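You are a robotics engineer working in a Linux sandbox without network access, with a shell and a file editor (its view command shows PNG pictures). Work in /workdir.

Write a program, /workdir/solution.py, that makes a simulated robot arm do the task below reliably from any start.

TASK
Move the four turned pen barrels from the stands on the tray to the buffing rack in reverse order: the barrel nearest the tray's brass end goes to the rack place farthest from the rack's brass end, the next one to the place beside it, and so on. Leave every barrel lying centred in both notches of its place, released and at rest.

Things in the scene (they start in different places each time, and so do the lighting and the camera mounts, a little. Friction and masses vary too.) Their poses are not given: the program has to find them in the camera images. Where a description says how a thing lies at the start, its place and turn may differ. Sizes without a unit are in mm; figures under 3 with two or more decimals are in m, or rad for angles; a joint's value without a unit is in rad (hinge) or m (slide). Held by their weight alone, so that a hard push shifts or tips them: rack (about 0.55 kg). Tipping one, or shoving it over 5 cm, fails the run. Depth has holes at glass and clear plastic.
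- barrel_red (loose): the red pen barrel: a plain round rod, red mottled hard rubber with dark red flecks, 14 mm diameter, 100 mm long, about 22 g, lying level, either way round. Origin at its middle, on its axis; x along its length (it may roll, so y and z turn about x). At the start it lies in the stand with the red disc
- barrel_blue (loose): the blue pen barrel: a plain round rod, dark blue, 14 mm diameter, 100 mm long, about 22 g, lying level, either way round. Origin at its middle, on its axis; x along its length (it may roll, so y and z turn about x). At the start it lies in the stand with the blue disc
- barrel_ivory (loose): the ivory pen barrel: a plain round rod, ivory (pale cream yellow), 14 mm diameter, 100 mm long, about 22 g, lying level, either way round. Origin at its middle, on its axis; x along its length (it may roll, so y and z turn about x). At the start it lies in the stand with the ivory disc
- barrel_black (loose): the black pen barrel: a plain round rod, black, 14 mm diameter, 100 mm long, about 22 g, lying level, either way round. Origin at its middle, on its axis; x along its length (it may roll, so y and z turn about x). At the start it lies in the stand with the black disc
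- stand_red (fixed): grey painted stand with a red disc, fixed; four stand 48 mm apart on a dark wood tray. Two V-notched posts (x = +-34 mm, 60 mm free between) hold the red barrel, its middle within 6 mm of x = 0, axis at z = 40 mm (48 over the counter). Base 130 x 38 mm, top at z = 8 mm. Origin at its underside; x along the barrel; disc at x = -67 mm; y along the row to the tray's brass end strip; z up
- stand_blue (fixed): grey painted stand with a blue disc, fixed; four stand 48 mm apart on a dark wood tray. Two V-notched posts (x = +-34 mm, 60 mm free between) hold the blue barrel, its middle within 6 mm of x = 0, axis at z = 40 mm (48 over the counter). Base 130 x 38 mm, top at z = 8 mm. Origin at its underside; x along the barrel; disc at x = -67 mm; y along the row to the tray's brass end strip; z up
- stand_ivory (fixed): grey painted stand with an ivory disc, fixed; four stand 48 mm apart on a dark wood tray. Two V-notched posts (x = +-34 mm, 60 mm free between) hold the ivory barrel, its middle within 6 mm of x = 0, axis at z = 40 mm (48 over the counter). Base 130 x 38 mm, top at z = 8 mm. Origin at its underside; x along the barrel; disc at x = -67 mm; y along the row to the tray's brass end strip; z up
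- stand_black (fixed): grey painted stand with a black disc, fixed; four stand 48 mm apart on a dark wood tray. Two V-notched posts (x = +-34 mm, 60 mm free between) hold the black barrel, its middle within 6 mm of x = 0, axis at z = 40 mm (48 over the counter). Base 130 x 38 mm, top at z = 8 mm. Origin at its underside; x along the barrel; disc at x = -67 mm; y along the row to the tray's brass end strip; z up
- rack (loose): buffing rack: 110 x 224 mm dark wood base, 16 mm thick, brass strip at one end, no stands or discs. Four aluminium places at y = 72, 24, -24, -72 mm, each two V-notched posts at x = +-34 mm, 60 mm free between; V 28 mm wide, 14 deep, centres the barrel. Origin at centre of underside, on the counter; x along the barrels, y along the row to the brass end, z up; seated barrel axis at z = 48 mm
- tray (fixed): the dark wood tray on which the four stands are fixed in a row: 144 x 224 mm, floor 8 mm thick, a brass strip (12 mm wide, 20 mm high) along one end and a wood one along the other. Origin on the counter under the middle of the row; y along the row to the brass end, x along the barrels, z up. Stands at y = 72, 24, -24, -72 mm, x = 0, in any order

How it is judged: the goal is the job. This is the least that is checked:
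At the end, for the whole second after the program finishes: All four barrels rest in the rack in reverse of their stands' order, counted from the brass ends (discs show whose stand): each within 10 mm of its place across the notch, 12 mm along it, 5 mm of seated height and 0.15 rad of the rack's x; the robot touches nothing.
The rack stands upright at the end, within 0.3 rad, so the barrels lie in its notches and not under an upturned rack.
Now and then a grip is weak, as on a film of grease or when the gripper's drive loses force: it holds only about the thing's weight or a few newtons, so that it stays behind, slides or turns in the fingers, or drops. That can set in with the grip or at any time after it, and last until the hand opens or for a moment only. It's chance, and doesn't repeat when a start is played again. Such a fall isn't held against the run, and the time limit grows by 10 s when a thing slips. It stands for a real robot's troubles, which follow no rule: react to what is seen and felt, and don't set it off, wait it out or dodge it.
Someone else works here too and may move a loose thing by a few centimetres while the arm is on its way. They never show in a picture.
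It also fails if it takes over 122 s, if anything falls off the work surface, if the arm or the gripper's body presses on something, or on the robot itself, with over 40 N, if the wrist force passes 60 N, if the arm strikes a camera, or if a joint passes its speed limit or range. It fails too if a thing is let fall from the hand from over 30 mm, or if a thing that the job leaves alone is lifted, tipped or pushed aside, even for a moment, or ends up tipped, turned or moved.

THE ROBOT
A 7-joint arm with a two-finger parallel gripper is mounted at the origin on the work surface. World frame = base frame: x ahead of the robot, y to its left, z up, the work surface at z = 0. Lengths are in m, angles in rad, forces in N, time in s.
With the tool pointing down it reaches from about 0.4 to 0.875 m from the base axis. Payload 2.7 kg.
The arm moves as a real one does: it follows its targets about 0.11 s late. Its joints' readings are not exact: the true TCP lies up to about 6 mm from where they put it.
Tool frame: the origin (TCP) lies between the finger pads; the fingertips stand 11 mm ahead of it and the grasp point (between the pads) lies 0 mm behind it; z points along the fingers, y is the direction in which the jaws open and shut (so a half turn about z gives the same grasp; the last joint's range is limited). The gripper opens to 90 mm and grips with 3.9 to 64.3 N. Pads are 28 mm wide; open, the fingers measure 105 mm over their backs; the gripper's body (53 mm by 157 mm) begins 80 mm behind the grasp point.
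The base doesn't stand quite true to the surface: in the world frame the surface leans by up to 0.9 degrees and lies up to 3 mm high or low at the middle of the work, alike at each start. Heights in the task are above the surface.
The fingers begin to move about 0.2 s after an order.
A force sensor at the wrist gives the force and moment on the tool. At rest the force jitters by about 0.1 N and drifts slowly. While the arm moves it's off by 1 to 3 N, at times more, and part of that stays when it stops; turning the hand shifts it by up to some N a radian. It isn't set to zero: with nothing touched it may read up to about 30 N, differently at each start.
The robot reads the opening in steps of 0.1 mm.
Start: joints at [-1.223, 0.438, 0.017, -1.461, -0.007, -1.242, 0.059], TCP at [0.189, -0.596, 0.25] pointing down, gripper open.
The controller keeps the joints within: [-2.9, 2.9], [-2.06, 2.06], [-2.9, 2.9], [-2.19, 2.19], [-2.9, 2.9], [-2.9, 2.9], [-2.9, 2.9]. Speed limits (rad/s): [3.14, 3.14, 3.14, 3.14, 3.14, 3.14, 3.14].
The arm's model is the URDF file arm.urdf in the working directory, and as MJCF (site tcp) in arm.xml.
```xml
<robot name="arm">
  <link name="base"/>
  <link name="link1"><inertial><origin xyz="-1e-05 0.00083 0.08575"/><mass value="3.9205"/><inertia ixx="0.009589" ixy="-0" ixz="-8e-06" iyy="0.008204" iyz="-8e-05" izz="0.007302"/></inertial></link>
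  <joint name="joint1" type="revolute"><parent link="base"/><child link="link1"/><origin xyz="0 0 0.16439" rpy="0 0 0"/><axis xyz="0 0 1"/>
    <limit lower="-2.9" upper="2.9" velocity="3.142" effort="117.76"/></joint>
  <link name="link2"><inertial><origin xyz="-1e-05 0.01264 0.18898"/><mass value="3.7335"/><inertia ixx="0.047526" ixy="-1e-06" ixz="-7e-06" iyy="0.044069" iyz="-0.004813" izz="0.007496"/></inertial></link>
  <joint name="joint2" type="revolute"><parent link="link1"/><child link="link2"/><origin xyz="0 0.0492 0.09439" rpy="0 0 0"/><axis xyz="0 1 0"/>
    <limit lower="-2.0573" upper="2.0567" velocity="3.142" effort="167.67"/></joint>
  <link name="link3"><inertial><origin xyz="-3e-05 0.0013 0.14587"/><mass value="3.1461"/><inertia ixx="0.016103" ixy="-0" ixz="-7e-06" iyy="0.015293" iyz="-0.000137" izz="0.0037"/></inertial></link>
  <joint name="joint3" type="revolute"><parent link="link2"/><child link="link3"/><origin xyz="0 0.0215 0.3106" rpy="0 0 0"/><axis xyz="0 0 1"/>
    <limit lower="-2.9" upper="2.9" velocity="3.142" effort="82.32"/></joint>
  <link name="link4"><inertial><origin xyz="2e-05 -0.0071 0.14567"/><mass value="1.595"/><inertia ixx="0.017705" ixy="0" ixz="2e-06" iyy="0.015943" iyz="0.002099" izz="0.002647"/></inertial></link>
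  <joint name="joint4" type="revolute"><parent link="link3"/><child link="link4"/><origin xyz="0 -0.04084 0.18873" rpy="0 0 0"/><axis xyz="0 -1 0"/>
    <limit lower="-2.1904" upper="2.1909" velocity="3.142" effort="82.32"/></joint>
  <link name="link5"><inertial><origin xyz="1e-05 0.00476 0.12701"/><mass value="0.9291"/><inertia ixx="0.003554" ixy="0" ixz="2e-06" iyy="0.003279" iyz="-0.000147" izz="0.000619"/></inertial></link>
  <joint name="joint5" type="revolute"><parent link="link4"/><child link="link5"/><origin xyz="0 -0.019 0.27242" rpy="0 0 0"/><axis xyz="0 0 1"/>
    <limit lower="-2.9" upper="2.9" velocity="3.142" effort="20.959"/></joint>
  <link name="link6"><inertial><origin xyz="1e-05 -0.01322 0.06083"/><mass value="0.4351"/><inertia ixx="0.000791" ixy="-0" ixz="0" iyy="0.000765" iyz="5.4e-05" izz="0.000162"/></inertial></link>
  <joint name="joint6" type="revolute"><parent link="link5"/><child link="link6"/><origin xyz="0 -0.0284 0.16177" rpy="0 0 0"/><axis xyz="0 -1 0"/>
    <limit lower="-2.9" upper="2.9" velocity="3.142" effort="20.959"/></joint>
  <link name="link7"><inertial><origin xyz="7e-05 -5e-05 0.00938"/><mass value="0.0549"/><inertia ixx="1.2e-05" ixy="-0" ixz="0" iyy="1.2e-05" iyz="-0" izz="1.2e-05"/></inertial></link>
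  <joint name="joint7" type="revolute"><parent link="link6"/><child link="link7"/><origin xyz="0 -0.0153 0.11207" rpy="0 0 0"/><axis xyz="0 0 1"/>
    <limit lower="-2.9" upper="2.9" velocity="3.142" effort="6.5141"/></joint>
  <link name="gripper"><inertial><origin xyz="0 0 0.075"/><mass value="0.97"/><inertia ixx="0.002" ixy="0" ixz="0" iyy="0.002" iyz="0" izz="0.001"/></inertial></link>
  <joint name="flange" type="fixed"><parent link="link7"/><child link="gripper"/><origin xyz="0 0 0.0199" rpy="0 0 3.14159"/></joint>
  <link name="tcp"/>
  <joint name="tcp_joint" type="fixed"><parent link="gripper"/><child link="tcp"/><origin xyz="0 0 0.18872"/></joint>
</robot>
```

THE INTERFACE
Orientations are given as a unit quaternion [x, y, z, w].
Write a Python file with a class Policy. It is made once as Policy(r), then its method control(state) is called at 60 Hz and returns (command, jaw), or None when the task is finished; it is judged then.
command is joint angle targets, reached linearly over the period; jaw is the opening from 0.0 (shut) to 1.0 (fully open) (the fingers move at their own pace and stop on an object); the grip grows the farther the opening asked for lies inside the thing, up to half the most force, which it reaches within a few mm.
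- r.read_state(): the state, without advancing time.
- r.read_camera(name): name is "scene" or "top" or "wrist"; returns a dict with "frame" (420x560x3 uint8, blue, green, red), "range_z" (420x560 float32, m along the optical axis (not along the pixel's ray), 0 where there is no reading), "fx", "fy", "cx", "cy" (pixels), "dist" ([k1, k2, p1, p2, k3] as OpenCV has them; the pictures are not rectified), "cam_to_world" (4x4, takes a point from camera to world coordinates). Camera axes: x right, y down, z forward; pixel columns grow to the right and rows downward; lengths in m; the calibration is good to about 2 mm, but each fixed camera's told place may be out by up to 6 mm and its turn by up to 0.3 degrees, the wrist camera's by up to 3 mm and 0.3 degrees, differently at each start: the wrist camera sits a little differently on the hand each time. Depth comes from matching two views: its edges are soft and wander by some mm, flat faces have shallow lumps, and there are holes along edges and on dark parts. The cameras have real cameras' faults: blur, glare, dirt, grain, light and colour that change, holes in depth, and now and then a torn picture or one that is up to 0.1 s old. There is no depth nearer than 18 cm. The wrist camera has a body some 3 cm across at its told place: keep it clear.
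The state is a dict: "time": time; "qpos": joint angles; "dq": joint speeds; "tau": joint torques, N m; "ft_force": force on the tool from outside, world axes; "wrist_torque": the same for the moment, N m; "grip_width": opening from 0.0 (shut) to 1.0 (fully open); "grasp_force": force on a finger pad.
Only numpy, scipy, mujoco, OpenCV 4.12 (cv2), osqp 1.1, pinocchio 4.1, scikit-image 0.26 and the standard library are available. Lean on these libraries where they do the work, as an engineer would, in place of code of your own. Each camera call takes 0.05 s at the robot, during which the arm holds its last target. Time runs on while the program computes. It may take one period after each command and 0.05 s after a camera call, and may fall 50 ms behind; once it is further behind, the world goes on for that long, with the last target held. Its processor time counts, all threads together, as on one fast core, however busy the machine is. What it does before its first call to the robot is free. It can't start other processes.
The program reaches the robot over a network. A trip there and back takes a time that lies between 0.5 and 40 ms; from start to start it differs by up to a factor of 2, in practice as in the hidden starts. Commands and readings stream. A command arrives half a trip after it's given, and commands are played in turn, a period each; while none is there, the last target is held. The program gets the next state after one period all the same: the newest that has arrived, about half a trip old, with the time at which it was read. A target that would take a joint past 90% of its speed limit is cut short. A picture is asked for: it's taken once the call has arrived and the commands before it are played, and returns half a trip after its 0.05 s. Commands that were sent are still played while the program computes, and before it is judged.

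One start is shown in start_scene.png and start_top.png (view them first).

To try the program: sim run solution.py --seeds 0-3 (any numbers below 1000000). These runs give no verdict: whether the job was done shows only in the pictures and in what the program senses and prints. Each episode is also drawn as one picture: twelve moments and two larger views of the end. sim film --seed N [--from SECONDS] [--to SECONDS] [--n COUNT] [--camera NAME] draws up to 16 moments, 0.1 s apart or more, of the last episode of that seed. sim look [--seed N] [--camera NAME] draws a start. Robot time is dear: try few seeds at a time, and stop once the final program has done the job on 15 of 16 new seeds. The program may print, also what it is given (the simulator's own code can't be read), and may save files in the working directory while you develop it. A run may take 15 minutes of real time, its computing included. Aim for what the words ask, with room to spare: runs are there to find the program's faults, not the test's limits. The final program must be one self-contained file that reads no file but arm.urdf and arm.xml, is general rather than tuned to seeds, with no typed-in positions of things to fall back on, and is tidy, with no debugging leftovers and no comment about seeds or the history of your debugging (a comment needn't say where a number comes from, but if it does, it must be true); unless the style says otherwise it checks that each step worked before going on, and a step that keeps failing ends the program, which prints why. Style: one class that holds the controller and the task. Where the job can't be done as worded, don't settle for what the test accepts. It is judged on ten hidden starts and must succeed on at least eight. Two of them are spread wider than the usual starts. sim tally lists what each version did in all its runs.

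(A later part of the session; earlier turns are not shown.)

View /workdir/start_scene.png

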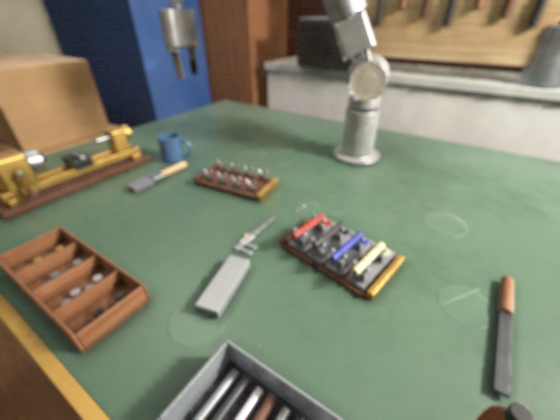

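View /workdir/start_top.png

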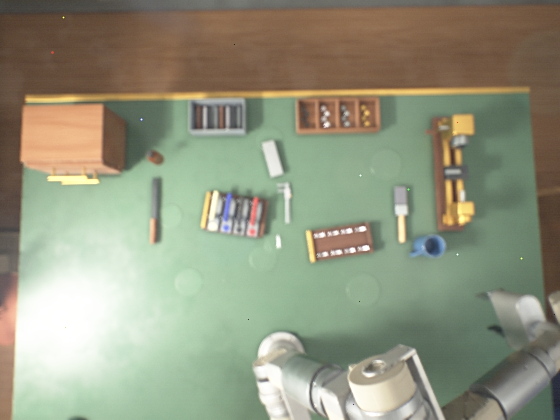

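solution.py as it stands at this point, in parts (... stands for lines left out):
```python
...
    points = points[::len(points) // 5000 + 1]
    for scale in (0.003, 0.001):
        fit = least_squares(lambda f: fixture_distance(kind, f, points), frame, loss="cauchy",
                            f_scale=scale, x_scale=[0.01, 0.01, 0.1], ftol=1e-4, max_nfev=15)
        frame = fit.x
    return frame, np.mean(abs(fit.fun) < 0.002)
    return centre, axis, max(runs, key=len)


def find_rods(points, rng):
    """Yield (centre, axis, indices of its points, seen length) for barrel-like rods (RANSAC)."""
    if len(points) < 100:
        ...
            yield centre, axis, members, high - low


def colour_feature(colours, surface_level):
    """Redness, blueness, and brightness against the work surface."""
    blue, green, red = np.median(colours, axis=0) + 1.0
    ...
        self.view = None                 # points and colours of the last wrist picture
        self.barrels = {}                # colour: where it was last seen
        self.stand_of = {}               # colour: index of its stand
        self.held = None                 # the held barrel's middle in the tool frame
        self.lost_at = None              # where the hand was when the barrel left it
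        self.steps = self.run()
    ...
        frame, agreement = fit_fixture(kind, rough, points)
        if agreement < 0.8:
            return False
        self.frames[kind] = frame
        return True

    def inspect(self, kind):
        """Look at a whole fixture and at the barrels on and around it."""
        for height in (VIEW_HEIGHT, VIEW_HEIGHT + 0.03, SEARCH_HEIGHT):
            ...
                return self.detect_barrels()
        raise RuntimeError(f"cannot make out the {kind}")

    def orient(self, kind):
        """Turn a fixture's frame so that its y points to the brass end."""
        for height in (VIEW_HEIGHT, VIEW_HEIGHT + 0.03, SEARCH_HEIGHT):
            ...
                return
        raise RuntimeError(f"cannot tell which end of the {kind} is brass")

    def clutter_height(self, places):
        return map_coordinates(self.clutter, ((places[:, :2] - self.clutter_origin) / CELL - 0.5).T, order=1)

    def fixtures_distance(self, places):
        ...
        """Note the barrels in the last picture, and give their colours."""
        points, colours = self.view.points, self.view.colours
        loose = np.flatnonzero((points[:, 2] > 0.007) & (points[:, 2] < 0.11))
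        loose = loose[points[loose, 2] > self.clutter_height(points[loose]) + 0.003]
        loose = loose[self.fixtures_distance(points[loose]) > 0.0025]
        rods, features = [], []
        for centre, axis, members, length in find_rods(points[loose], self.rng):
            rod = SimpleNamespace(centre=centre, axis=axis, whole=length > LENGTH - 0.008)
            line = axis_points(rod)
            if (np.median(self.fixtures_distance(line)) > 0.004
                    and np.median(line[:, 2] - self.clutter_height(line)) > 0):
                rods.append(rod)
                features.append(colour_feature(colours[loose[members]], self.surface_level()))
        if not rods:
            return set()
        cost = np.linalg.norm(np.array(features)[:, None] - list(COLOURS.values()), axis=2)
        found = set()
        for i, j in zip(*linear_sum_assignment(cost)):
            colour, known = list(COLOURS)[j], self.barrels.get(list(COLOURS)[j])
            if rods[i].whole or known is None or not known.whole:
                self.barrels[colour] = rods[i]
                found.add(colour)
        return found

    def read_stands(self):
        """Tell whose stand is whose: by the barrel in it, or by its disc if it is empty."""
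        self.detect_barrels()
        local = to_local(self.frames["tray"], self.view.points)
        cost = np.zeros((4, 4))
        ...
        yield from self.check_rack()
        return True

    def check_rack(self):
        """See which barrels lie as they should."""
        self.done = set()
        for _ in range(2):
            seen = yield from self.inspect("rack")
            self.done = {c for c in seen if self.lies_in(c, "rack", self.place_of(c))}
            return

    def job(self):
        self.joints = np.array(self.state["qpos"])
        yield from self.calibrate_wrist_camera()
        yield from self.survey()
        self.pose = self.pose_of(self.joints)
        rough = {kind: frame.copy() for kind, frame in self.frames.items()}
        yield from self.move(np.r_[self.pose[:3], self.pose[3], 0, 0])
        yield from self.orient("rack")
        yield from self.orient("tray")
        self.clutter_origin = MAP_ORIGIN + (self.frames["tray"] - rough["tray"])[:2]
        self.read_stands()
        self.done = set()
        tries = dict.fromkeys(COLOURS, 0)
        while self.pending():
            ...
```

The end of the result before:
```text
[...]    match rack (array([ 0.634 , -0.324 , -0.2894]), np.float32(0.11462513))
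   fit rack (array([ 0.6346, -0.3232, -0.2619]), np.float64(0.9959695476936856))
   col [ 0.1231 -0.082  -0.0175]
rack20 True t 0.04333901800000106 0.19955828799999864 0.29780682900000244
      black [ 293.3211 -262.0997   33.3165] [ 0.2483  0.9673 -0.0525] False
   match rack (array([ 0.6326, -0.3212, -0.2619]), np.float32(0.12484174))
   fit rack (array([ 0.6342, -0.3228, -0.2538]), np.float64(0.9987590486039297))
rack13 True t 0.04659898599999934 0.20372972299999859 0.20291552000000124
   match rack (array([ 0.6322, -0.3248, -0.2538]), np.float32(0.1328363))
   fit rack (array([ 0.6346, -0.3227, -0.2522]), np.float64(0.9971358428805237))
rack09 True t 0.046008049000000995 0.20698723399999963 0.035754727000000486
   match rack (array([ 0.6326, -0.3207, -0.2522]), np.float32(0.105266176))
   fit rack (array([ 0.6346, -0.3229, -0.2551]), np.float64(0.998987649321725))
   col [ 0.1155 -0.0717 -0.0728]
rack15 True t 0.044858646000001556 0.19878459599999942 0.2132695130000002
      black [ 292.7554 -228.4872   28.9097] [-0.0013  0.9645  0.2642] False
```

```bash
cd /workdir; cat > ed.py <<'E'
import re
s=open('solution.py').read()
def between(a,b,new):
    global s
    i=s.index(a);j=s.index(b,i);s=s[:i]+new+s[j:]
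def rep(a,b):
    global s
    assert s.count(a)==1,(a,s.count(a));s=s.replace(a,b)
def save(): open('solution.py','w').write(s)
E
cat > e1.py <<'E'
from ed import *
import ed
between('def find_rods','def colour_feature','''def is_round(centre, axis, length, points):
    """Whether a fitted rod has a barrel's round, free back, and is not the edge of something wider."""
    side = np.cross(axis, [0, 0, 1])
    side /= np.linalg.norm(side)
    along, across, up = ((points - centre) @ np.array([axis, side, np.cross(side, axis)]).T).T
    back = (abs(along) < length / 2) & (abs(across) < RADIUS + 0.005) & (up > 0.002) & (up < RADIUS + 0.005)
    misfit = abs(np.hypot(across[back], up[back]) - RADIUS)
    if back.sum() < 60 or np.mean(misfit < 0.0012) < 0.75:
        return False
    left, right = np.percentile(across[back], [3, 97])
    return left < -0.002 and right > 0.002 and right - left > 0.0075


def find_rods(points, likely, rng):
    """Yield (centre, axis, indices of its points, seen length) for barrel-like rods.

    RANSAC on the likely points: two points on a barrel's back give a guess of its axis.
    """
    if likely.sum() < 100:
        return
    middle = points[likely].mean(axis=0)
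    sample = (rng.permutation(points[likely])[:1200] - middle).astype(np.float32)
    first, second = sample[rng.integers(len(sample), size=(2, 20000))]
    span = np.linalg.norm(second - first, axis=1)
    pairs = np.flatnonzero((span > 0.045) & (span < 0.095))[:2500]
    axes = (second - first)[pairs] / span[pairs, None]
    centres = (first + second)[pairs] / 2 - np.float32([0, 0, 0.9 * RADIUS])
    votes = np.zeros((len(pairs), len(sample)), bool)
    for start in range(0, len(pairs), 50):
        a, c = axes[start:start + 50], centres[start:start + 50]
        along = (a @ sample.T - np.sum(a * c, axis=1)[:, None]) ** 2
        radial = np.sum(sample ** 2, axis=1) - 2 * c @ sample.T + np.sum(c ** 2, axis=1)[:, None] - along
        votes[start:start + 50] = (radial > (RADIUS - 0.0015) ** 2) & (radial < (RADIUS + 0.0015) ** 2) \\
            & (along < 0.06 ** 2)
    for _ in range(10 if len(pairs) else 0):
        score = np.count_nonzero(votes, axis=1)
        best = score.argmax()
        if score[best] < 20:
            return
        nearby = np.flatnonzero(rod_coordinates(centres[best] + middle, axes[best], points)[1] < 0.025)
        centre, axis, members = fit_rod(centres[best] + middle, axes[best].astype(float), points[nearby])
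        votes[:, votes[best].copy()] = False
        if len(members) < 60:
            continue
        low, high = np.percentile((points[nearby[members]] - centre) @ axis, [0.5, 99.5])
        centre = centre + axis * (low + high) / 2
        along, radial = rod_coordinates(centre, axis, sample + middle)
        votes[:, (radial < RADIUS + 0.003) & (abs(along) < 0.055)] = False
        if 0.055 < high - low < LENGTH + 0.010 and is_round(centre, axis, high - low, points[nearby]):
            yield centre, axis, nearby[members], high - low


''')
between('        loose = loose[points[loose, 2] > self.clutter','    def read_stands','''        loose = loose[self.fixtures_distance(points[loose]) > 0.0025]
        new = points[loose, 2] > self.clutter_height(points[loose], spread=1) + 0.004
        rods, cost = [], []
        for centre, axis, members, length in find_rods(points[loose], new, self.rng):
            rod = SimpleNamespace(centre=centre, axis=axis, whole=length > LENGTH - 0.006)
            line = axis_points(rod)
            if (np.median(self.fixtures_distance(line)) > 0.004
                    and np.median(line[:, 2] - self.clutter_height(line)) > 0):
                feature = colour_feature(colours[loose[members]], self.surface_level())
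                stayed = [c in self.barrels and np.linalg.norm(self.barrels[c].centre - centre) < 0.015
                          for c in COLOURS]
                rods.append(rod)
                cost.append(np.linalg.norm(feature - list(COLOURS.values()), axis=1)
                            - 0.05 * np.array(stayed) - 0.03 * rod.whole)
        found = set()
        for i, j in zip(*linear_sum_assignment(np.reshape(cost, (-1, 4)))):
            colour, known = list(COLOURS)[j], self.barrels.get(list(COLOURS)[j])
            if cost[i][j] < 0.22 and (rods[i].whole or known is None or not known.whole):
                self.barrels[colour] = rods[i]
                found.add(colour)
        return found

''')
rep('''    def clutter_height(self, places):
        return map_coordinates(self.clutter, (''','''    def clutter_height(self, places, spread=0):
        clutter = cv2.dilate(self.clutter, None, iterations=spread)
        return map_coordinates(clutter, (''')
rep('''        self.frames[kind] = frame
        return True
''','''        for barrel in self.barrels.values():
            local = to_local(known, [barrel.centre, barrel.centre + barrel.axis])
            if np.all(abs(local[0, :2]) < [0.055, 0.112]):      # what lies on it goes with it
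                barrel.centre, ahead = from_local(frame, local)
                barrel.axis = ahead - barrel.centre
        self.frames[kind] = frame
        return True
''')
between('    def inspect','    def orient','')
between('    def check_rack','    def job','''    def check_rack(self):
        """See afresh which barrels lie as they should."""
        expected = {c for c in COLOURS if self.lies_in(c, "rack", self.place_of(c), 0.02)}
        seen = None
        for height in (VIEW_HEIGHT, VIEW_HEIGHT + 0.03, SEARCH_HEIGHT):
            yield from self.look_at(self.frames["rack"], self.frames["rack"][2], height)
            if self.track("rack"):
                seen = self.detect_barrels() | (seen or set())
                if seen >= expected:
                    break
        if seen is None:
            raise RuntimeError("cannot make out the rack")
        self.done = {c for c in seen if self.lies_in(c, "rack", self.place_of(c))}

''')
rep("        self.done = set()\n        tries","        tries")
rep("        self.held = None                 #","        self.done = set()                # colours seen to lie in their places\n        self.held = None                 #")
rep("ftol=1e-4, max_nfev=15","ftol=1e-5, max_nfev=15")
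save()
E
python3 e1.py; OMP_NUM_THREADS=1 OPENBLAS_NUM_THREADS=1 python3 off.py | grep -v 'match\|col\|start'
cat > dbg_tail.py <<'E'

# ---- debugging wrapper
import pickle,os,time as _t
_Base=Policy
class _R:
    def __init__(s,r,p): s.r=r;s.p=p
    def read_camera(s,n):
        c=s.r.read_camera(n);s.p.pics.append((n,c,s.p.state,{k:v.copy() for k,v in s.p.frames.items()}));return c
class Policy(_Base):
    def __init__(s,r):
        s.pics=[];s.log=[];super().__init__(_R(r,s));np.set_printoptions(precision=1,suppress=True,linewidth=200)
    def P(s,*a): print('%.1f'%s.state['time'],*a)
    def control(s,st):
        h=s.held is not None
        o=super().control(st)
        if s.pose is not None: s.log.append(np.r_[st['time'],s.pose,s.pose_of(st['qpos'])[:3],st['ft_force'],s.opening(),s.gap,st['grasp_force'],s.held is not None])
        if o is None or (st['time']>121 and not hasattr(s,'sv')):
            s.sv=1;n='data/run_%d.pkl'%int(abs(s.frames['tray'][0])*1e5);print(n,'camerr',s.camera_error*1e3,s.stand_of)
            for c,b in s.barrels.items():
                L=to_local(s.frames['rack'],axis_points(b));print('  END',c,(L.mean(0)-[0,LANES[s.place_of(c)],SEAT])*1e3,end='')
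            print()
            pickle.dump(dict(pics=s.pics,log=np.array(s.log),clutter=s.clutter,co=s.clutter_origin,ce=s.camera_error),open(n,'wb'))
        return o
    def feel(s,g,sp,l):
        r=yield from super().feel(g,sp,l)
        if r or VERB: s.P('feel',r,(s.pose[:3]-g[:3])*1e3,'held' if s.held is not None else '')
        return r
    def track(s,k):
        a=s.frames[k].copy();r=super().track(k)
        if not r or VERB or abs(a-s.frames[k])[:2].max()>.004: s.P('track',k,r,(s.frames[k]-a)*1e3,'pic',len(s.pics)-1)
        return r
    def detect_barrels(s):
        r=super().detect_barrels()
        odd=[c for c in r if not any(s.lies_in(c,k,i,.008) for k in s.frames for i in range(4))]
        if VERB or odd: s.P('det pic',len(s.pics)-1,r,[(c,s.barrels[c].whole,'T',to_local(s.frames['tray'],s.barrels[c].centre)*1e3,'R',to_local(s.frames['rack'],s.barrels[c].centre)*1e3,s.barrels[c].axis*10) for c in odd])
        return r
    def plan_grasp(s,b):
        g=super().plan_grasp(b)
        if VERB or g is None or g.merit<.004: s.P('grasp',g and (g.pose[:3]*1e3,np.degrees(g.pose[3:]),g.gap,g.shallow,round(g.merit*1e3,1)))
        return g
    def transfer(s,c):
        s.P('transfer',c);return (yield from super().transfer(c))
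E
cat > mk.sh <<'E'
(cat solution.py; echo "VERB=${1:-0}"; cat dbg_tail.py; [ -n "$2" ] && cat $2) > dbg.py; true
E
sh mk.sh 1; time sim run dbg.py --seeds 1-2
```

```text
   fit tray (array([ 0.6027, -0.1861,  0.2491]), np.float64(0.9891213389121339))
tray20 True t 0.04396743900000022 0.21491011499999857 0.1805024580000012
      ivory [  2.3023 -72.3481  47.4885] [-0.9696 -0.2448 -0.0021] True
      red [ 1.0873 23.9407 47.7979] [ 0.9674  0.2534 -0.0052] True
      black [  2.5311 -23.9734  47.8428] [-0.9682 -0.2503  0.0005] False
      blue [ 1.9708 72.0765 47.8434] [0.9686 0.2488 0.0024] True
   fit tray (array([ 0.6026, -0.1859,  0.248 ]), np.float64(0.9957301451750641))
tray13 True t 0.049419614999999695 0.2289007990000016 0.14450599699999955
      black [  0.4081 -24.0805  47.9087] [-0.9674 -0.2534  0.0008] True
      ivory [  2.0454 -72.2009  47.6942] [ 0.9702  0.2424 -0.0008] True
      red [ 1.5632 23.9134 47.7871] [ 0.9689  0.2475 -0.0006] True
      blue [ 1.1586 71.95   47.9393] [0.9684 0.2492 0.001 ] True
namespace(pose=array([ 0.5982, -0.1624,  0.0458,  0.2501,  0.0006,  0.    ]), gap=0.036, shallow=False, merit=0.004) 0.082306835999999
   fit tray (array([ 0.6032, -0.186 ,  0.2495]), np.float64(0.9922067268252666))
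tray09 True t 0.061773774000000614 0.2560182719999986 0.2762876080000005
      ivory [  2.3184 -72.009   47.8283] [-0.9692 -0.2462  0.0028] True
      black [  0.7876 -23.9375  47.8493] [-0.9691 -0.2466  0.0018] True
      red [19.2742 23.9225 47.757 ] [-0.9688 -0.2477 -0.0051] False
   fit tray (array([ 0.6029, -0.1861,  0.2485]), np.float64(0.9945170814002531))
tray15 True t 0.04624708899999952 0.2513546299999998 0.1900755089999997
      ivory [  2.2329 -72.0062  47.6423] [-0.9694 -0.2454 -0.0004] True
      blue [ 6.0075 72.0707 47.8189] [-0.9714 -0.2375 -0.0024] False
      black [  0.0444 -23.8721  47.774 ] [-0.9691 -0.2467 -0.0025] True
      red [13.4867 24.234  47.7923] [-0.9687 -0.2481  0.0019] False
   fit rack (array([ 0.6039,  0.1697, -0.0528]), np.float64(0.9963685882886972))
rack20 True t 0.06801324299999933 0.22152432500000074 0.11185795799999987
      black [110.3871 616.3335   5.0617] [ 0.9714 -0.2375 -0.0081] True
   fit rack (array([ 0.6037,  0.17  , -0.0547]), np.float64(0.9989656599089781))
rack13 True t 0.04735864000000056 0.20460464599999995 0.06605190999999877
   fit rack (array([ 0.6037,  0.1698, -0.053 ]), np.float64(0.9968206867316659))
rack09 True t 0.045445295000000385 0.20340679199999911 0.01343537900000058
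   fit rack (array([ 0.6036,  0.1699, -0.0596]), np.float64(0.9975409836065574))
rack15 True t 0.04817369599999921 0.20751359700000016 0.09011777600000137
   fit tray (array([ 0.575 ,  0.0823, -0.2364]), np.float64(0.9899233296823658))
tray20 True t 0.0721776760000008 0.22780861299999877 0.13039488999999982
      black [  5.8225 -24.2083  47.8323] [-0.9743  0.2254 -0.0007] True
      ivory [ 2.7767 72.0535 47.8842] [-0.9734  0.2292 -0.0069] True
      red [ 1.852  24.0207 47.8688] [ 0.9701 -0.2428  0.0031] True
      blue [  4.4662 -72.2983  47.8897] [ 0.9723 -0.2337  0.0006] False
   fit tray (array([ 0.5752,  0.0826, -0.2358]), np.float64(0.9949704788978788))
tray13 True t 0.04254763600000011 0.21576716499999904 0.13841546499999957
      red [ 0.3228 23.9936 47.8602] [-0.9716  0.2367 -0.0002] True
      ivory [ 3.3284 71.9589 47.7383] [-0.9739  0.2269  0.0008] True
      black [  4.8578 -24.4042  47.9357] [-0.974   0.2265  0.002 ] True
      blue [ -2.9527 -71.9991  47.8197] [-0.9715  0.2368 -0.0006] True
namespace(pose=array([ 0.5812,  0.1059,  0.0459, -0.2389, -0.0002,  0.    ]), gap=0.036, shallow=False, merit=0.004) 0.05724673399999958
   fit tray (array([ 0.5751,  0.0829, -0.2349]), np.float64(0.9923712650985378))
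tray09 True t 0.04346271500000043 0.22660346699999856 0.19723781900000148
      blue [ -2.259  -72.1794  47.9187] [-0.9728  0.2318  0.0015] True
      black [  5.4184 -24.3405  47.947 ] [ 0.9716 -0.2366 -0.0022] True
      red [17.289  23.9366 47.8224] [ 0.9707 -0.2404  0.0002] False
   fit tray (array([ 0.5751,  0.0823, -0.2334]), np.float64(0.9931444241316271))
tray15 True t 0.04625590199999863 0.28690961200000054 0.21746707399999998
      black [  5.0061 -24.1209  48.0496] [-0.9724  0.2333  0.0002] True
      ivory [ 6.217  72.1649 47.9173] [-0.9732  0.2302 -0.0012] False
      blue [ -2.7735 -71.8493  47.9228] [-0.9703  0.2418  0.0016] True
      red [15.7628 24.4076 47.8259] [ 0.9739 -0.2268 -0.0041] False
   fit rack (array([ 0.6346, -0.3232, -0.2619]), np.float64(0.9959695476936856))
rack20 True t 0.06795883000000025 0.23163142599999986 0.20392477400000075
   fit rack (array([ 0.6342, -0.3228, -0.2538]), np.float64(0.9987590486039297))
rack13 True t 0.04406433700000001 0.20463205100000081 0.12531221399999914
   fit rack (array([ 0.6346, -0.3227, -0.2522]), np.float64(0.9971358428805237))
rack09 True t 0.09029404099999994 0.2045135380000005 0.01241727699999906
   fit rack (array([ 0.6346, -0.3229, -0.2551]), np.float64(0.998987649321725))
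rack15 True t 0.0456650070000002 0.21483352899999986 0.16641500000000065
seed 1: ran (56.17 s, 2.96 s of it while the program computed)
  peaks (forces smoothed over 0.04 s; joint_speed as a share of its limit): {'wrist_N': 2.59, 'joint_speed': 0.43}
  printed:
    3.9 track rack True [  7.2 -11.2  52. ] pic 4
    3.9 track rack True [ 0.1 -0.  -1.5] pic 4
    6.0 track tray True [ -1.4 -11.   39.9] pic 5
    6.0 track tray True [ 0.  -0.1 -0.3] pic 5
    6.0 det pic 5 {'blue', 'black', 'ivory', 'red'} []
    6.0 transfer ivory
    7.4 track tray True [-0.7 -0.  -0.9] pic 6
    7.4 det pic 6 {'blue', 'black', 'ivory', 'red'} []
    7.4 grasp (array([ 622.1, -254.8,   45.8]), array([14.3,  0. ,  0. ]), 0.036, False, 4.0)
    10.0 feel False [0. 0. 0.] 
    13.6 track rack True [ 0.5 -0.2  2.5] pic 7
    14.4 track rack True [ 0.1  0.2 -0.2] pic 8
    16.3 feel False [ 0. -0.  0.] held
    18.3 track rack True [-0.4 -0.  -3.8] pic 9
    18.3 det pic 9 {'ivory'} []
    18.3 transfer black
    20.2 track tray True [ 0.3 -0.2 -2.4] pic 10
    20.2 det pic 10 {'blue', 'black', 'red'} []
    20.2 grasp (array([ 609. , -208.5,   45.9]), array([14.1,  0. ,  0. ]), 0.036, False, 4.0)
    22.9 feel False [0. 0. 0.] 
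    26.1 track rack True [-0.1 -0.2  6.6] pic 11
    27.0 track rack True [ 0.4  0.2 -6.2] pic 12
    28.8 feel False [0. 0. 0.] held
    30.8 track rack True [-0.5  0.3 -0.1] pic 13
    30.8 det pic 13 {'black', 'ivory'} []
    30.8 transfer red
    32.5 track tray True [0.4 0.3 3.4] pic 14
    32.5 det pic 14 {'blue', 'red'} []
    32.5 grasp (array([ 598.7, -161.5,   45.7]), array([14.7, -0. ,  0. ]), 0.036, False, 4.0)
    35.2 feel False [0. 0. 0.] 
    38.0 track rack True [-0.  -0.3  2.2] pic 15
    38.9 track rack True [ 0.3  0.  -1.2] pic 16
    40.8 feel False [0. 0. 0.] held
    42.7 track rack True [-0.5  0.3 -1.5] pic 17
    42.7 det pic 17 {'black', 'ivory', 'red'} []
    42.7 transfer blue
    44.5 track tray True [ 0.5  0.2 -0.5] pic 18
    44.5 det pic 18 {'blue'} []
    44.5 grasp (array([ 586.5, -115. ,   45.9]), array([14.4, -0.1,  0. ]), 0.036, False, 4.0)
    47.1 feel False [ 0. -0.  0.] 
    49.5 track rack True [ 0.1 -0.8 -0.6] pic 19
    50.4 track rack True [ 0.1  0.3 -1.5] pic 20
    52.3 feel False [ 0. -0.  0.] held
    54.3 track rack True [ 0.2  0.6 -0.2] pic 21
    54.3 det pic 21 {'blue', 'black', 'ivory', 'red'} []
    54 s: all four barrels seen in their places
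    data/run_60317.pkl camerr [-0.  -1.1  0. ] {'blue': np.int64(0), 'red': np.int64(1), 'black': np.int64(2), 'ivory': np.int64(3)}
      END ivory [ 0.2 -0.2 -0.2]  END black [ 0.6 -0.3 -0.2]  END red [-0.2 -0.2 -0.1]  END blue [-0.4 -0.2 -0.1]
seed 2: ran (65.45 s, 3.85 s of it while the program computed)
  peaks (forces smoothed over 0.04 s; joint_speed as a share of its limit): {'wrist_N': 2.99, 'joint_speed': 0.4}; upsets: ['rack was moved 19 mm at 2.1 s']
  printed:
    2.8 track rack True [ 10.  -12.9 -50.4] pic 4
    2.8 track rack True [-0.   0.1  0.6] pic 4
    4.8 track tray True [ -4.7  -3.5 -23.6] pic 5
    4.8 track tray True [-0.1 -0.   0.5] pic 5
    4.8 det pic 5 {'black', 'red', 'ivory', 'blue'} []
    4.8 transfer ivory
    6.0 track tray True [ 0.2 -0.1 -1.5] pic 6
    6.0 det pic 6 {'black', 'red', 'ivory', 'blue'} []
    6.0 grasp (array([594.1, 152.1,  45.8]), array([-13.4,  -0. ,   0. ]), 0.036, False, 4.0)
    8.6 feel False [0. 0. 0.] 
    10 s: the ivory barrel is not in the hand; looking for it
    9.7 transfer ivory
    10.9 track rack True [ 20.1  15.3 649.7] pic 7
    10.9 det pic 7 {'black', 'red', 'ivory', 'blue'} []
    12.2 track tray True [-0.1  0.1  0.9] pic 8
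    12.2 det pic 8 {'black', 'red', 'ivory', 'blue'} []
    12.2 grasp (array([595.1, 152. ,  45.8]), array([-13.2,  -0.1,   0. ]), 0.036, False, 4.0)
    15.0 feel False [ 0. -0.  0.] 
    18.8 track rack False [0. 0. 0.] pic 9
    19.7 track rack False [0. 0. 0.] pic 10
    20.5 track rack True [ -19.8  -15.5 -643.7] pic 11
    22.2 track rack True [ 0.3  0.8 -1.4] pic 12
    24.1 feel False [0. 0. 0.] held
    26.1 track rack True [-0.4 -0.6 -2.6] pic 13
    26.1 det pic 13 {'ivory'} []
    26.1 transfer red
    28.2 track tray True [0.1 0.  1.6] pic 14
    28.2 det pic 14 {'black', 'red', 'blue'} []
    28.2 grasp (array([581.2, 105.8,  45.9]), array([-13.2,  -0.1,   0. ]), 0.036, False, 4.0)
    30.9 feel False [0. 0. 0.] 
    34.3 track rack True [0.2 0.3 1.1] pic 15
    35.2 track rack True [ 0.3 -0.   0.9] pic 16
    37.1 feel False [0. 0. 0.] held
    39.1 track rack True [-0.7 -0.3 -0.5] pic 17
    39.1 det pic 17 {'red', 'ivory'} []
    39.1 transfer black
    41.0 track tray True [-0.1 -0.1 -3.1] pic 18
    41.0 det pic 18 {'black', 'blue'} []
    41.0 grasp (array([575.1,  57.5,  45.9]), array([-13.2,   0. ,   0. ]), 0.036, False, 4.0)
    43.7 feel False [0. 0. 0.] 
    46.7 track rack True [ 0.5 -0.1  4.6] pic 19
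    47.7 track rack True [ 0.3  0.1 -2.5] pic 20
    49.6 feel False [0. 0. 0.] held
    51.5 track rack True [-0.9 -0.  -2.2] pic 21
    51.5 det pic 21 {'black', 'red', 'ivory'} []
    51.5 transfer blue
    53.3 track tray True [-0.1 -0.   1.6] pic 22
    53.3 det pic 22 {'blue'} []
    53.3 grasp (array([556.1,  12.8,  45.9]), array([-13.3,  -0. ,   0. ]), 0.036, False, 4.0)
    56.0 feel False [0. 0. 0.] 
    58.6 track rack True [ 1.  -0.2  4.6] pic 23
    59.5 track rack True [-0.2 -0.  -0.3] pic 24
    61.5 feel False [0. 0. 0.] held
    63.6 track rack True [-1.   0.3 -3.7] pic 25
    63.6 det pic 25 {'black', 'red', 'ivory', 'blue'} []
    64 s: all four barrels seen in their places
    data/run_57540.pkl camerr [-1.6  0.6  0. ] {'ivory': np.int64(0), 'red': np.int64(1), 'black': np.int64(2), 'blue': np.int64(3)}
      END ivory [-0.5 -0.2 -0.2]  END red [ 1.2 -0.1 -0.3]  END black [ 0.5  0.  -0.2]  END blue [ 0.8  0.2 -0.1]
seed 1 drawn, picture: /workdir/pics/film_13_1.png
seed 2 drawn, picture: /workdir/pics/film_13_2.png
2 run

real	2m51.061s
user	0m0.032s
sys	0m0.009s
```

View /workdir/pics/film_13_2.png

```bash
cd /workdir; cat > v.py <<'E'
import pickle,sys,cv2,numpy as np
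d=pickle.load(open(sys.argv[1],'rb'));out=[]
for i in map(int,sys.argv[2:]):
    c=d['pics'][i][1];z=c['range_z'];v,u=np.mgrid[:420,:560]
    P=np.dstack([(u-c['cx'])/c['fx']*z,(v-c['cy'])/c['fy']*z,z])@c['cam_to_world'][2,:3]+c['cam_to_world'][2,3]
    h=cv2.applyColorMap(np.clip((P+.01)/.08*255,0,255).astype('u1'),cv2.COLORMAP_TURBO);h[z==0]=0
    out.append(np.vstack([c['frame'],h]))
cv2.imwrite('m.png',np.hstack(out))
E
python3 v.py data/run_57540.pkl 7 15 16 25; python3 -c "
import pickle,numpy as np
np.set_printoptions(precision=2,suppress=True,linewidth=200)
L=pickle.load(open('data/run_57540.pkl','rb'))['log']
for a,b,s in((8.3,10,3),(15,17,6),(23,25,5)):
  M=L[(L[:,0]>a)&(L[:,0]<b)][::s];print(np.c_[M[:,0],M[:,3]*1e3,M[:,9]*1e3,M[:,10:13],M[:,13:15]*1e3,M[:,15:]])
"
```

View /workdir/m.png

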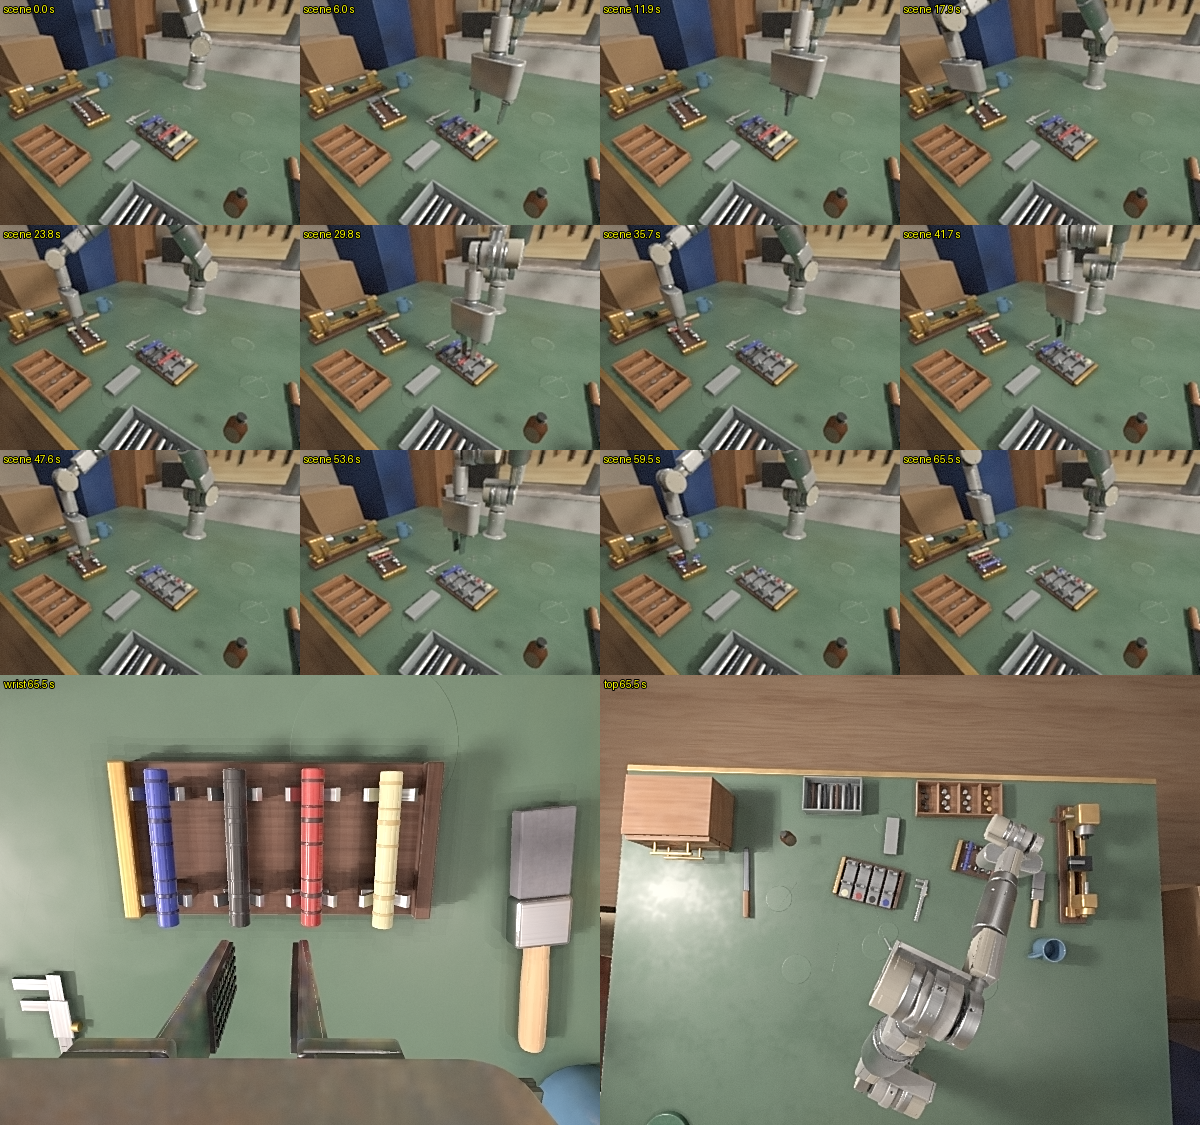

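```text
[[  8.31  48.56  51.98  -0.3   -1.25  -7.27  36.06  36.     0.     0.  ]
 [  8.36  47.3   50.73  -0.52  -1.73  -6.99  36.06  36.     0.     0.  ]
 [  8.41  46.25  49.47   0.17  -1.77  -6.87  36.06  36.     0.     0.  ]
 [  8.46  45.84  48.21   0.74  -2.02  -7.08  36.06  36.     0.     0.  ]
 [  8.51  45.84  47.02  -0.07  -2.03  -7.23  36.06  36.     0.     0.  ]
 [  8.56  45.84  46.12   0.03  -1.87  -7.53  36.06  36.     0.     0.  ]
 [  8.61  45.84  45.69  -0.05  -1.94  -7.5   36.06  36.     0.     0.  ]
 [  8.66  45.84  45.56  -0.07  -1.83  -7.1   36.06   0.     0.     0.  ]
 [  8.71  45.84  45.56  -0.09  -1.87  -7.19  36.06   0.     0.     0.  ]
 [  8.76  45.84  45.58  -0.12  -1.79  -7.13  36.06   0.     0.     0.  ]
 [  8.81  45.84  45.59  -0.05  -2.07  -6.91  36.06   0.     0.     0.  ]
 [  8.86  45.84  45.59  -0.19  -1.88  -6.96  36.06   0.     0.     0.  ]
 [  8.91  45.84  45.59  -0.15  -1.79  -6.99  34.02   0.     0.     0.  ]
 [  8.96  45.84  45.59  -0.2   -1.78  -6.95  29.37   0.     0.     0.  ]
 [  9.01  45.84  45.59  -0.2   -1.8   -6.94  23.91   0.     0.     0.  ]
 [  9.06  45.84  45.59  -0.15  -1.87  -6.93  18.03   0.     0.     0.  ]
 [  9.11  45.84  45.6   -1.12  -3.18  -6.01  13.39   0.    32.19   0.  ]
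 [  9.16  45.84  45.6   -0.41  -3.71  -5.91  13.39   0.    32.15   0.  ]
 [  9.21  45.85  45.6   -0.45  -3.7   -5.74  13.39   0.    32.15   1.  ]
 [  9.26  46.87  45.61  -0.44  -3.57  -5.73  13.39   0.    32.15   1.  ]
 [  9.31  50.49  45.59  -0.2   -3.41  -6.26  13.66   0.    13.5    1.  ]
 [  9.36  57.01  45.6    0.02  -2.03  -6.88  13.93   0.     2.39   1.  ]
 [  9.41  65.68  45.61   0.76  -1.45  -7.04  13.93   0.     1.04   1.  ]
 [  9.46  75.15  46.83   0.8   -1.54  -8.36  14.07   0.     0.94   1.  ]
 [  9.51  83.83  51.88  -1.57  -3.38  -9.73  14.07   0.     0.93   1.  ]
 [  9.56  90.35  60.44   1.17  -2.34  -7.67  13.93   0.     0.88   1.  ]
 [  9.61  93.96  70.19  -0.04  -3.69  -7.52   5.87   0.     0.     0.  ]
 [  9.66  94.98  79.16   1.35  -2.34  -6.33   2.05   0.     0.     0.  ]
 [  9.71  95.08  86.32   1.42  -3.34  -6.08   0.68   0.     0.     0.  ]
 [  9.76  96.08  90.87  -0.36  -2.43  -6.69   0.41   0.     0.     0.  ]
 [  9.81  99.03  92.98   0.13  -2.09  -7.17   0.41   0.     0.     0.  ]
 [  9.86 104.56  93.87   0.11  -1.66  -7.6    0.41   0.     0.     0.  ]
 [  9.91 112.88  95.29   0.1   -2.43  -7.86   0.41   0.     0.     0.  ]
 [  9.96 123.93  98.69   0.11  -2.89  -7.77   0.41   0.     0.     0.  ]]
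[[15.02 45.81 45.59 -0.32 -1.74 -6.96 36.06  0.    0.    0.  ]
 [15.12 45.81 45.59 -0.32 -1.58 -6.84 36.06  0.    0.    0.  ]
 [15.22 45.81 45.59 -0.17 -1.69 -6.89 36.06  0.    0.    0.  ]
 [15.32 45.81 45.59 -0.27 -1.61 -6.86 29.37  0.    0.    0.  ]
 [15.42 45.81 45.59 -0.22 -1.64 -6.97 18.03  0.    0.    0.  ]
 [15.52 45.81 45.62 -0.56 -2.49 -6.04 13.39  0.   32.15  0.  ]
 [15.62 46.84 45.62 -0.53 -2.37 -6.12 13.39  0.   32.15  1.  ]
 [15.72 56.98 45.62 -0.46 -2.54 -6.11 13.39  0.   32.15  1.  ]
 [15.82 75.14 47.15  0.35 -1.28 -7.52 13.39  0.   32.15  1.  ]
 [15.92 90.34 60.25  0.13  0.54 -8.04 13.39  0.   32.15  1.  ]
 [16.02 94.98 78.96  0.48 -2.92 -6.16 13.39  0.   32.15  1.  ]
 [16.12 95.   90.83 -0.88 -1.1  -6.65 13.39  0.   32.15  1.  ]
 [16.22 94.99 93.53 -0.08 -1.8  -6.98 13.39  0.   32.15  1.  ]
 [16.32 94.98 93.86 -0.28 -1.52 -7.12 13.39  0.   32.15  1.  ]
 [16.42 94.94 94.97 -0.11 -1.68 -7.13 13.39  0.   32.15  1.  ]
 [16.52 94.89 97.09 -0.41 -2.37 -7.02 13.39  0.   32.15  1.  ]
 [16.62 94.82 98.8  -0.92 -0.91 -7.83 13.39  0.   32.15  1.  ]
 [16.72 94.74 98.78 -1.86 -2.36 -7.09 13.39  0.   32.15  1.  ]
 [16.82 94.63 98.65 -1.96 -1.77 -6.26 13.39  0.   32.15  1.  ]
 [16.92 94.51 98.58  0.51 -3.   -4.08 13.39  0.   32.15  1.  ]]
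[[23.02 60.12 63.34 -0.37 -1.69 -6.8  13.39  0.   32.15  1.  ]
 [23.1  58.61 62.23 -0.3  -1.93 -6.89 13.39  0.   32.15  1.  ]
 [23.18 57.11 60.42  0.29 -1.95 -6.86 13.39  0.   32.15  1.  ]
 [23.27 55.6  58.53  0.12 -1.95 -7.22 13.39  0.   32.15  1.  ]
 [23.35 54.09 56.78  0.04 -1.64 -6.86 13.39  0.   32.15  1.  ]
 [23.43 52.58 55.15  0.03 -1.69 -6.99 13.39  0.   32.15  1.  ]
 [23.52 51.08 53.58 -0.5  -1.81 -6.86 13.39  0.   32.15  1.  ]
 [23.6  49.57 52.04  0.14 -1.79 -6.64 13.39  0.   32.15  1.  ]
 [23.68 48.06 50.52  0.12 -1.65 -6.9  13.39  0.   32.15  1.  ]
 [23.77 46.56 49.01  0.07 -1.55 -6.73 13.39  0.   32.15  1.  ]
 [23.85 45.55 47.51  0.02 -2.14 -6.78 13.39  0.   32.15  1.  ]
 [23.93 45.5  46.22 -0.89 -3.05 -5.91 13.39  0.   32.15  1.  ]
 [24.02 45.5  45.81 -0.35 -2.68 -5.8  13.39  0.   32.15  1.  ]
 [24.1  45.5  45.66 -0.38 -2.87 -5.1  13.39 28.   32.15  0.  ]
 [24.18 45.5  45.56 -0.4  -2.99 -4.46 13.39 28.   32.15  0.  ]
 [24.27 45.5  45.54 -0.59 -3.25 -4.35 13.39 28.   32.15  0.  ]
 [24.35 45.5  45.23 -0.52 -1.9  -6.53 18.31 28.    0.    0.  ]
 [24.43 45.5  44.97 -0.19 -1.83 -6.92 25.82 28.    0.    0.  ]
 [24.52 45.5  44.95 -0.18 -1.75 -6.84 27.59 28.    0.    0.  ]
 [24.6  45.5  44.95 -0.15 -1.78 -6.79 27.87 28.    0.    0.  ]
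 [24.68 47.43 44.95 -0.15 -1.68 -6.88 28.   28.    0.    0.  ]
 [24.77 56.75 44.96 -0.12 -1.71 -6.91 28.   28.    0.    0.  ]
 [24.85 71.85 45.24  0.3  -1.15 -8.69 28.   28.    0.    0.  ]
 [24.93 86.24 52.4  -0.96  0.01 -9.26 28.   28.    0.    0.  ]]
```

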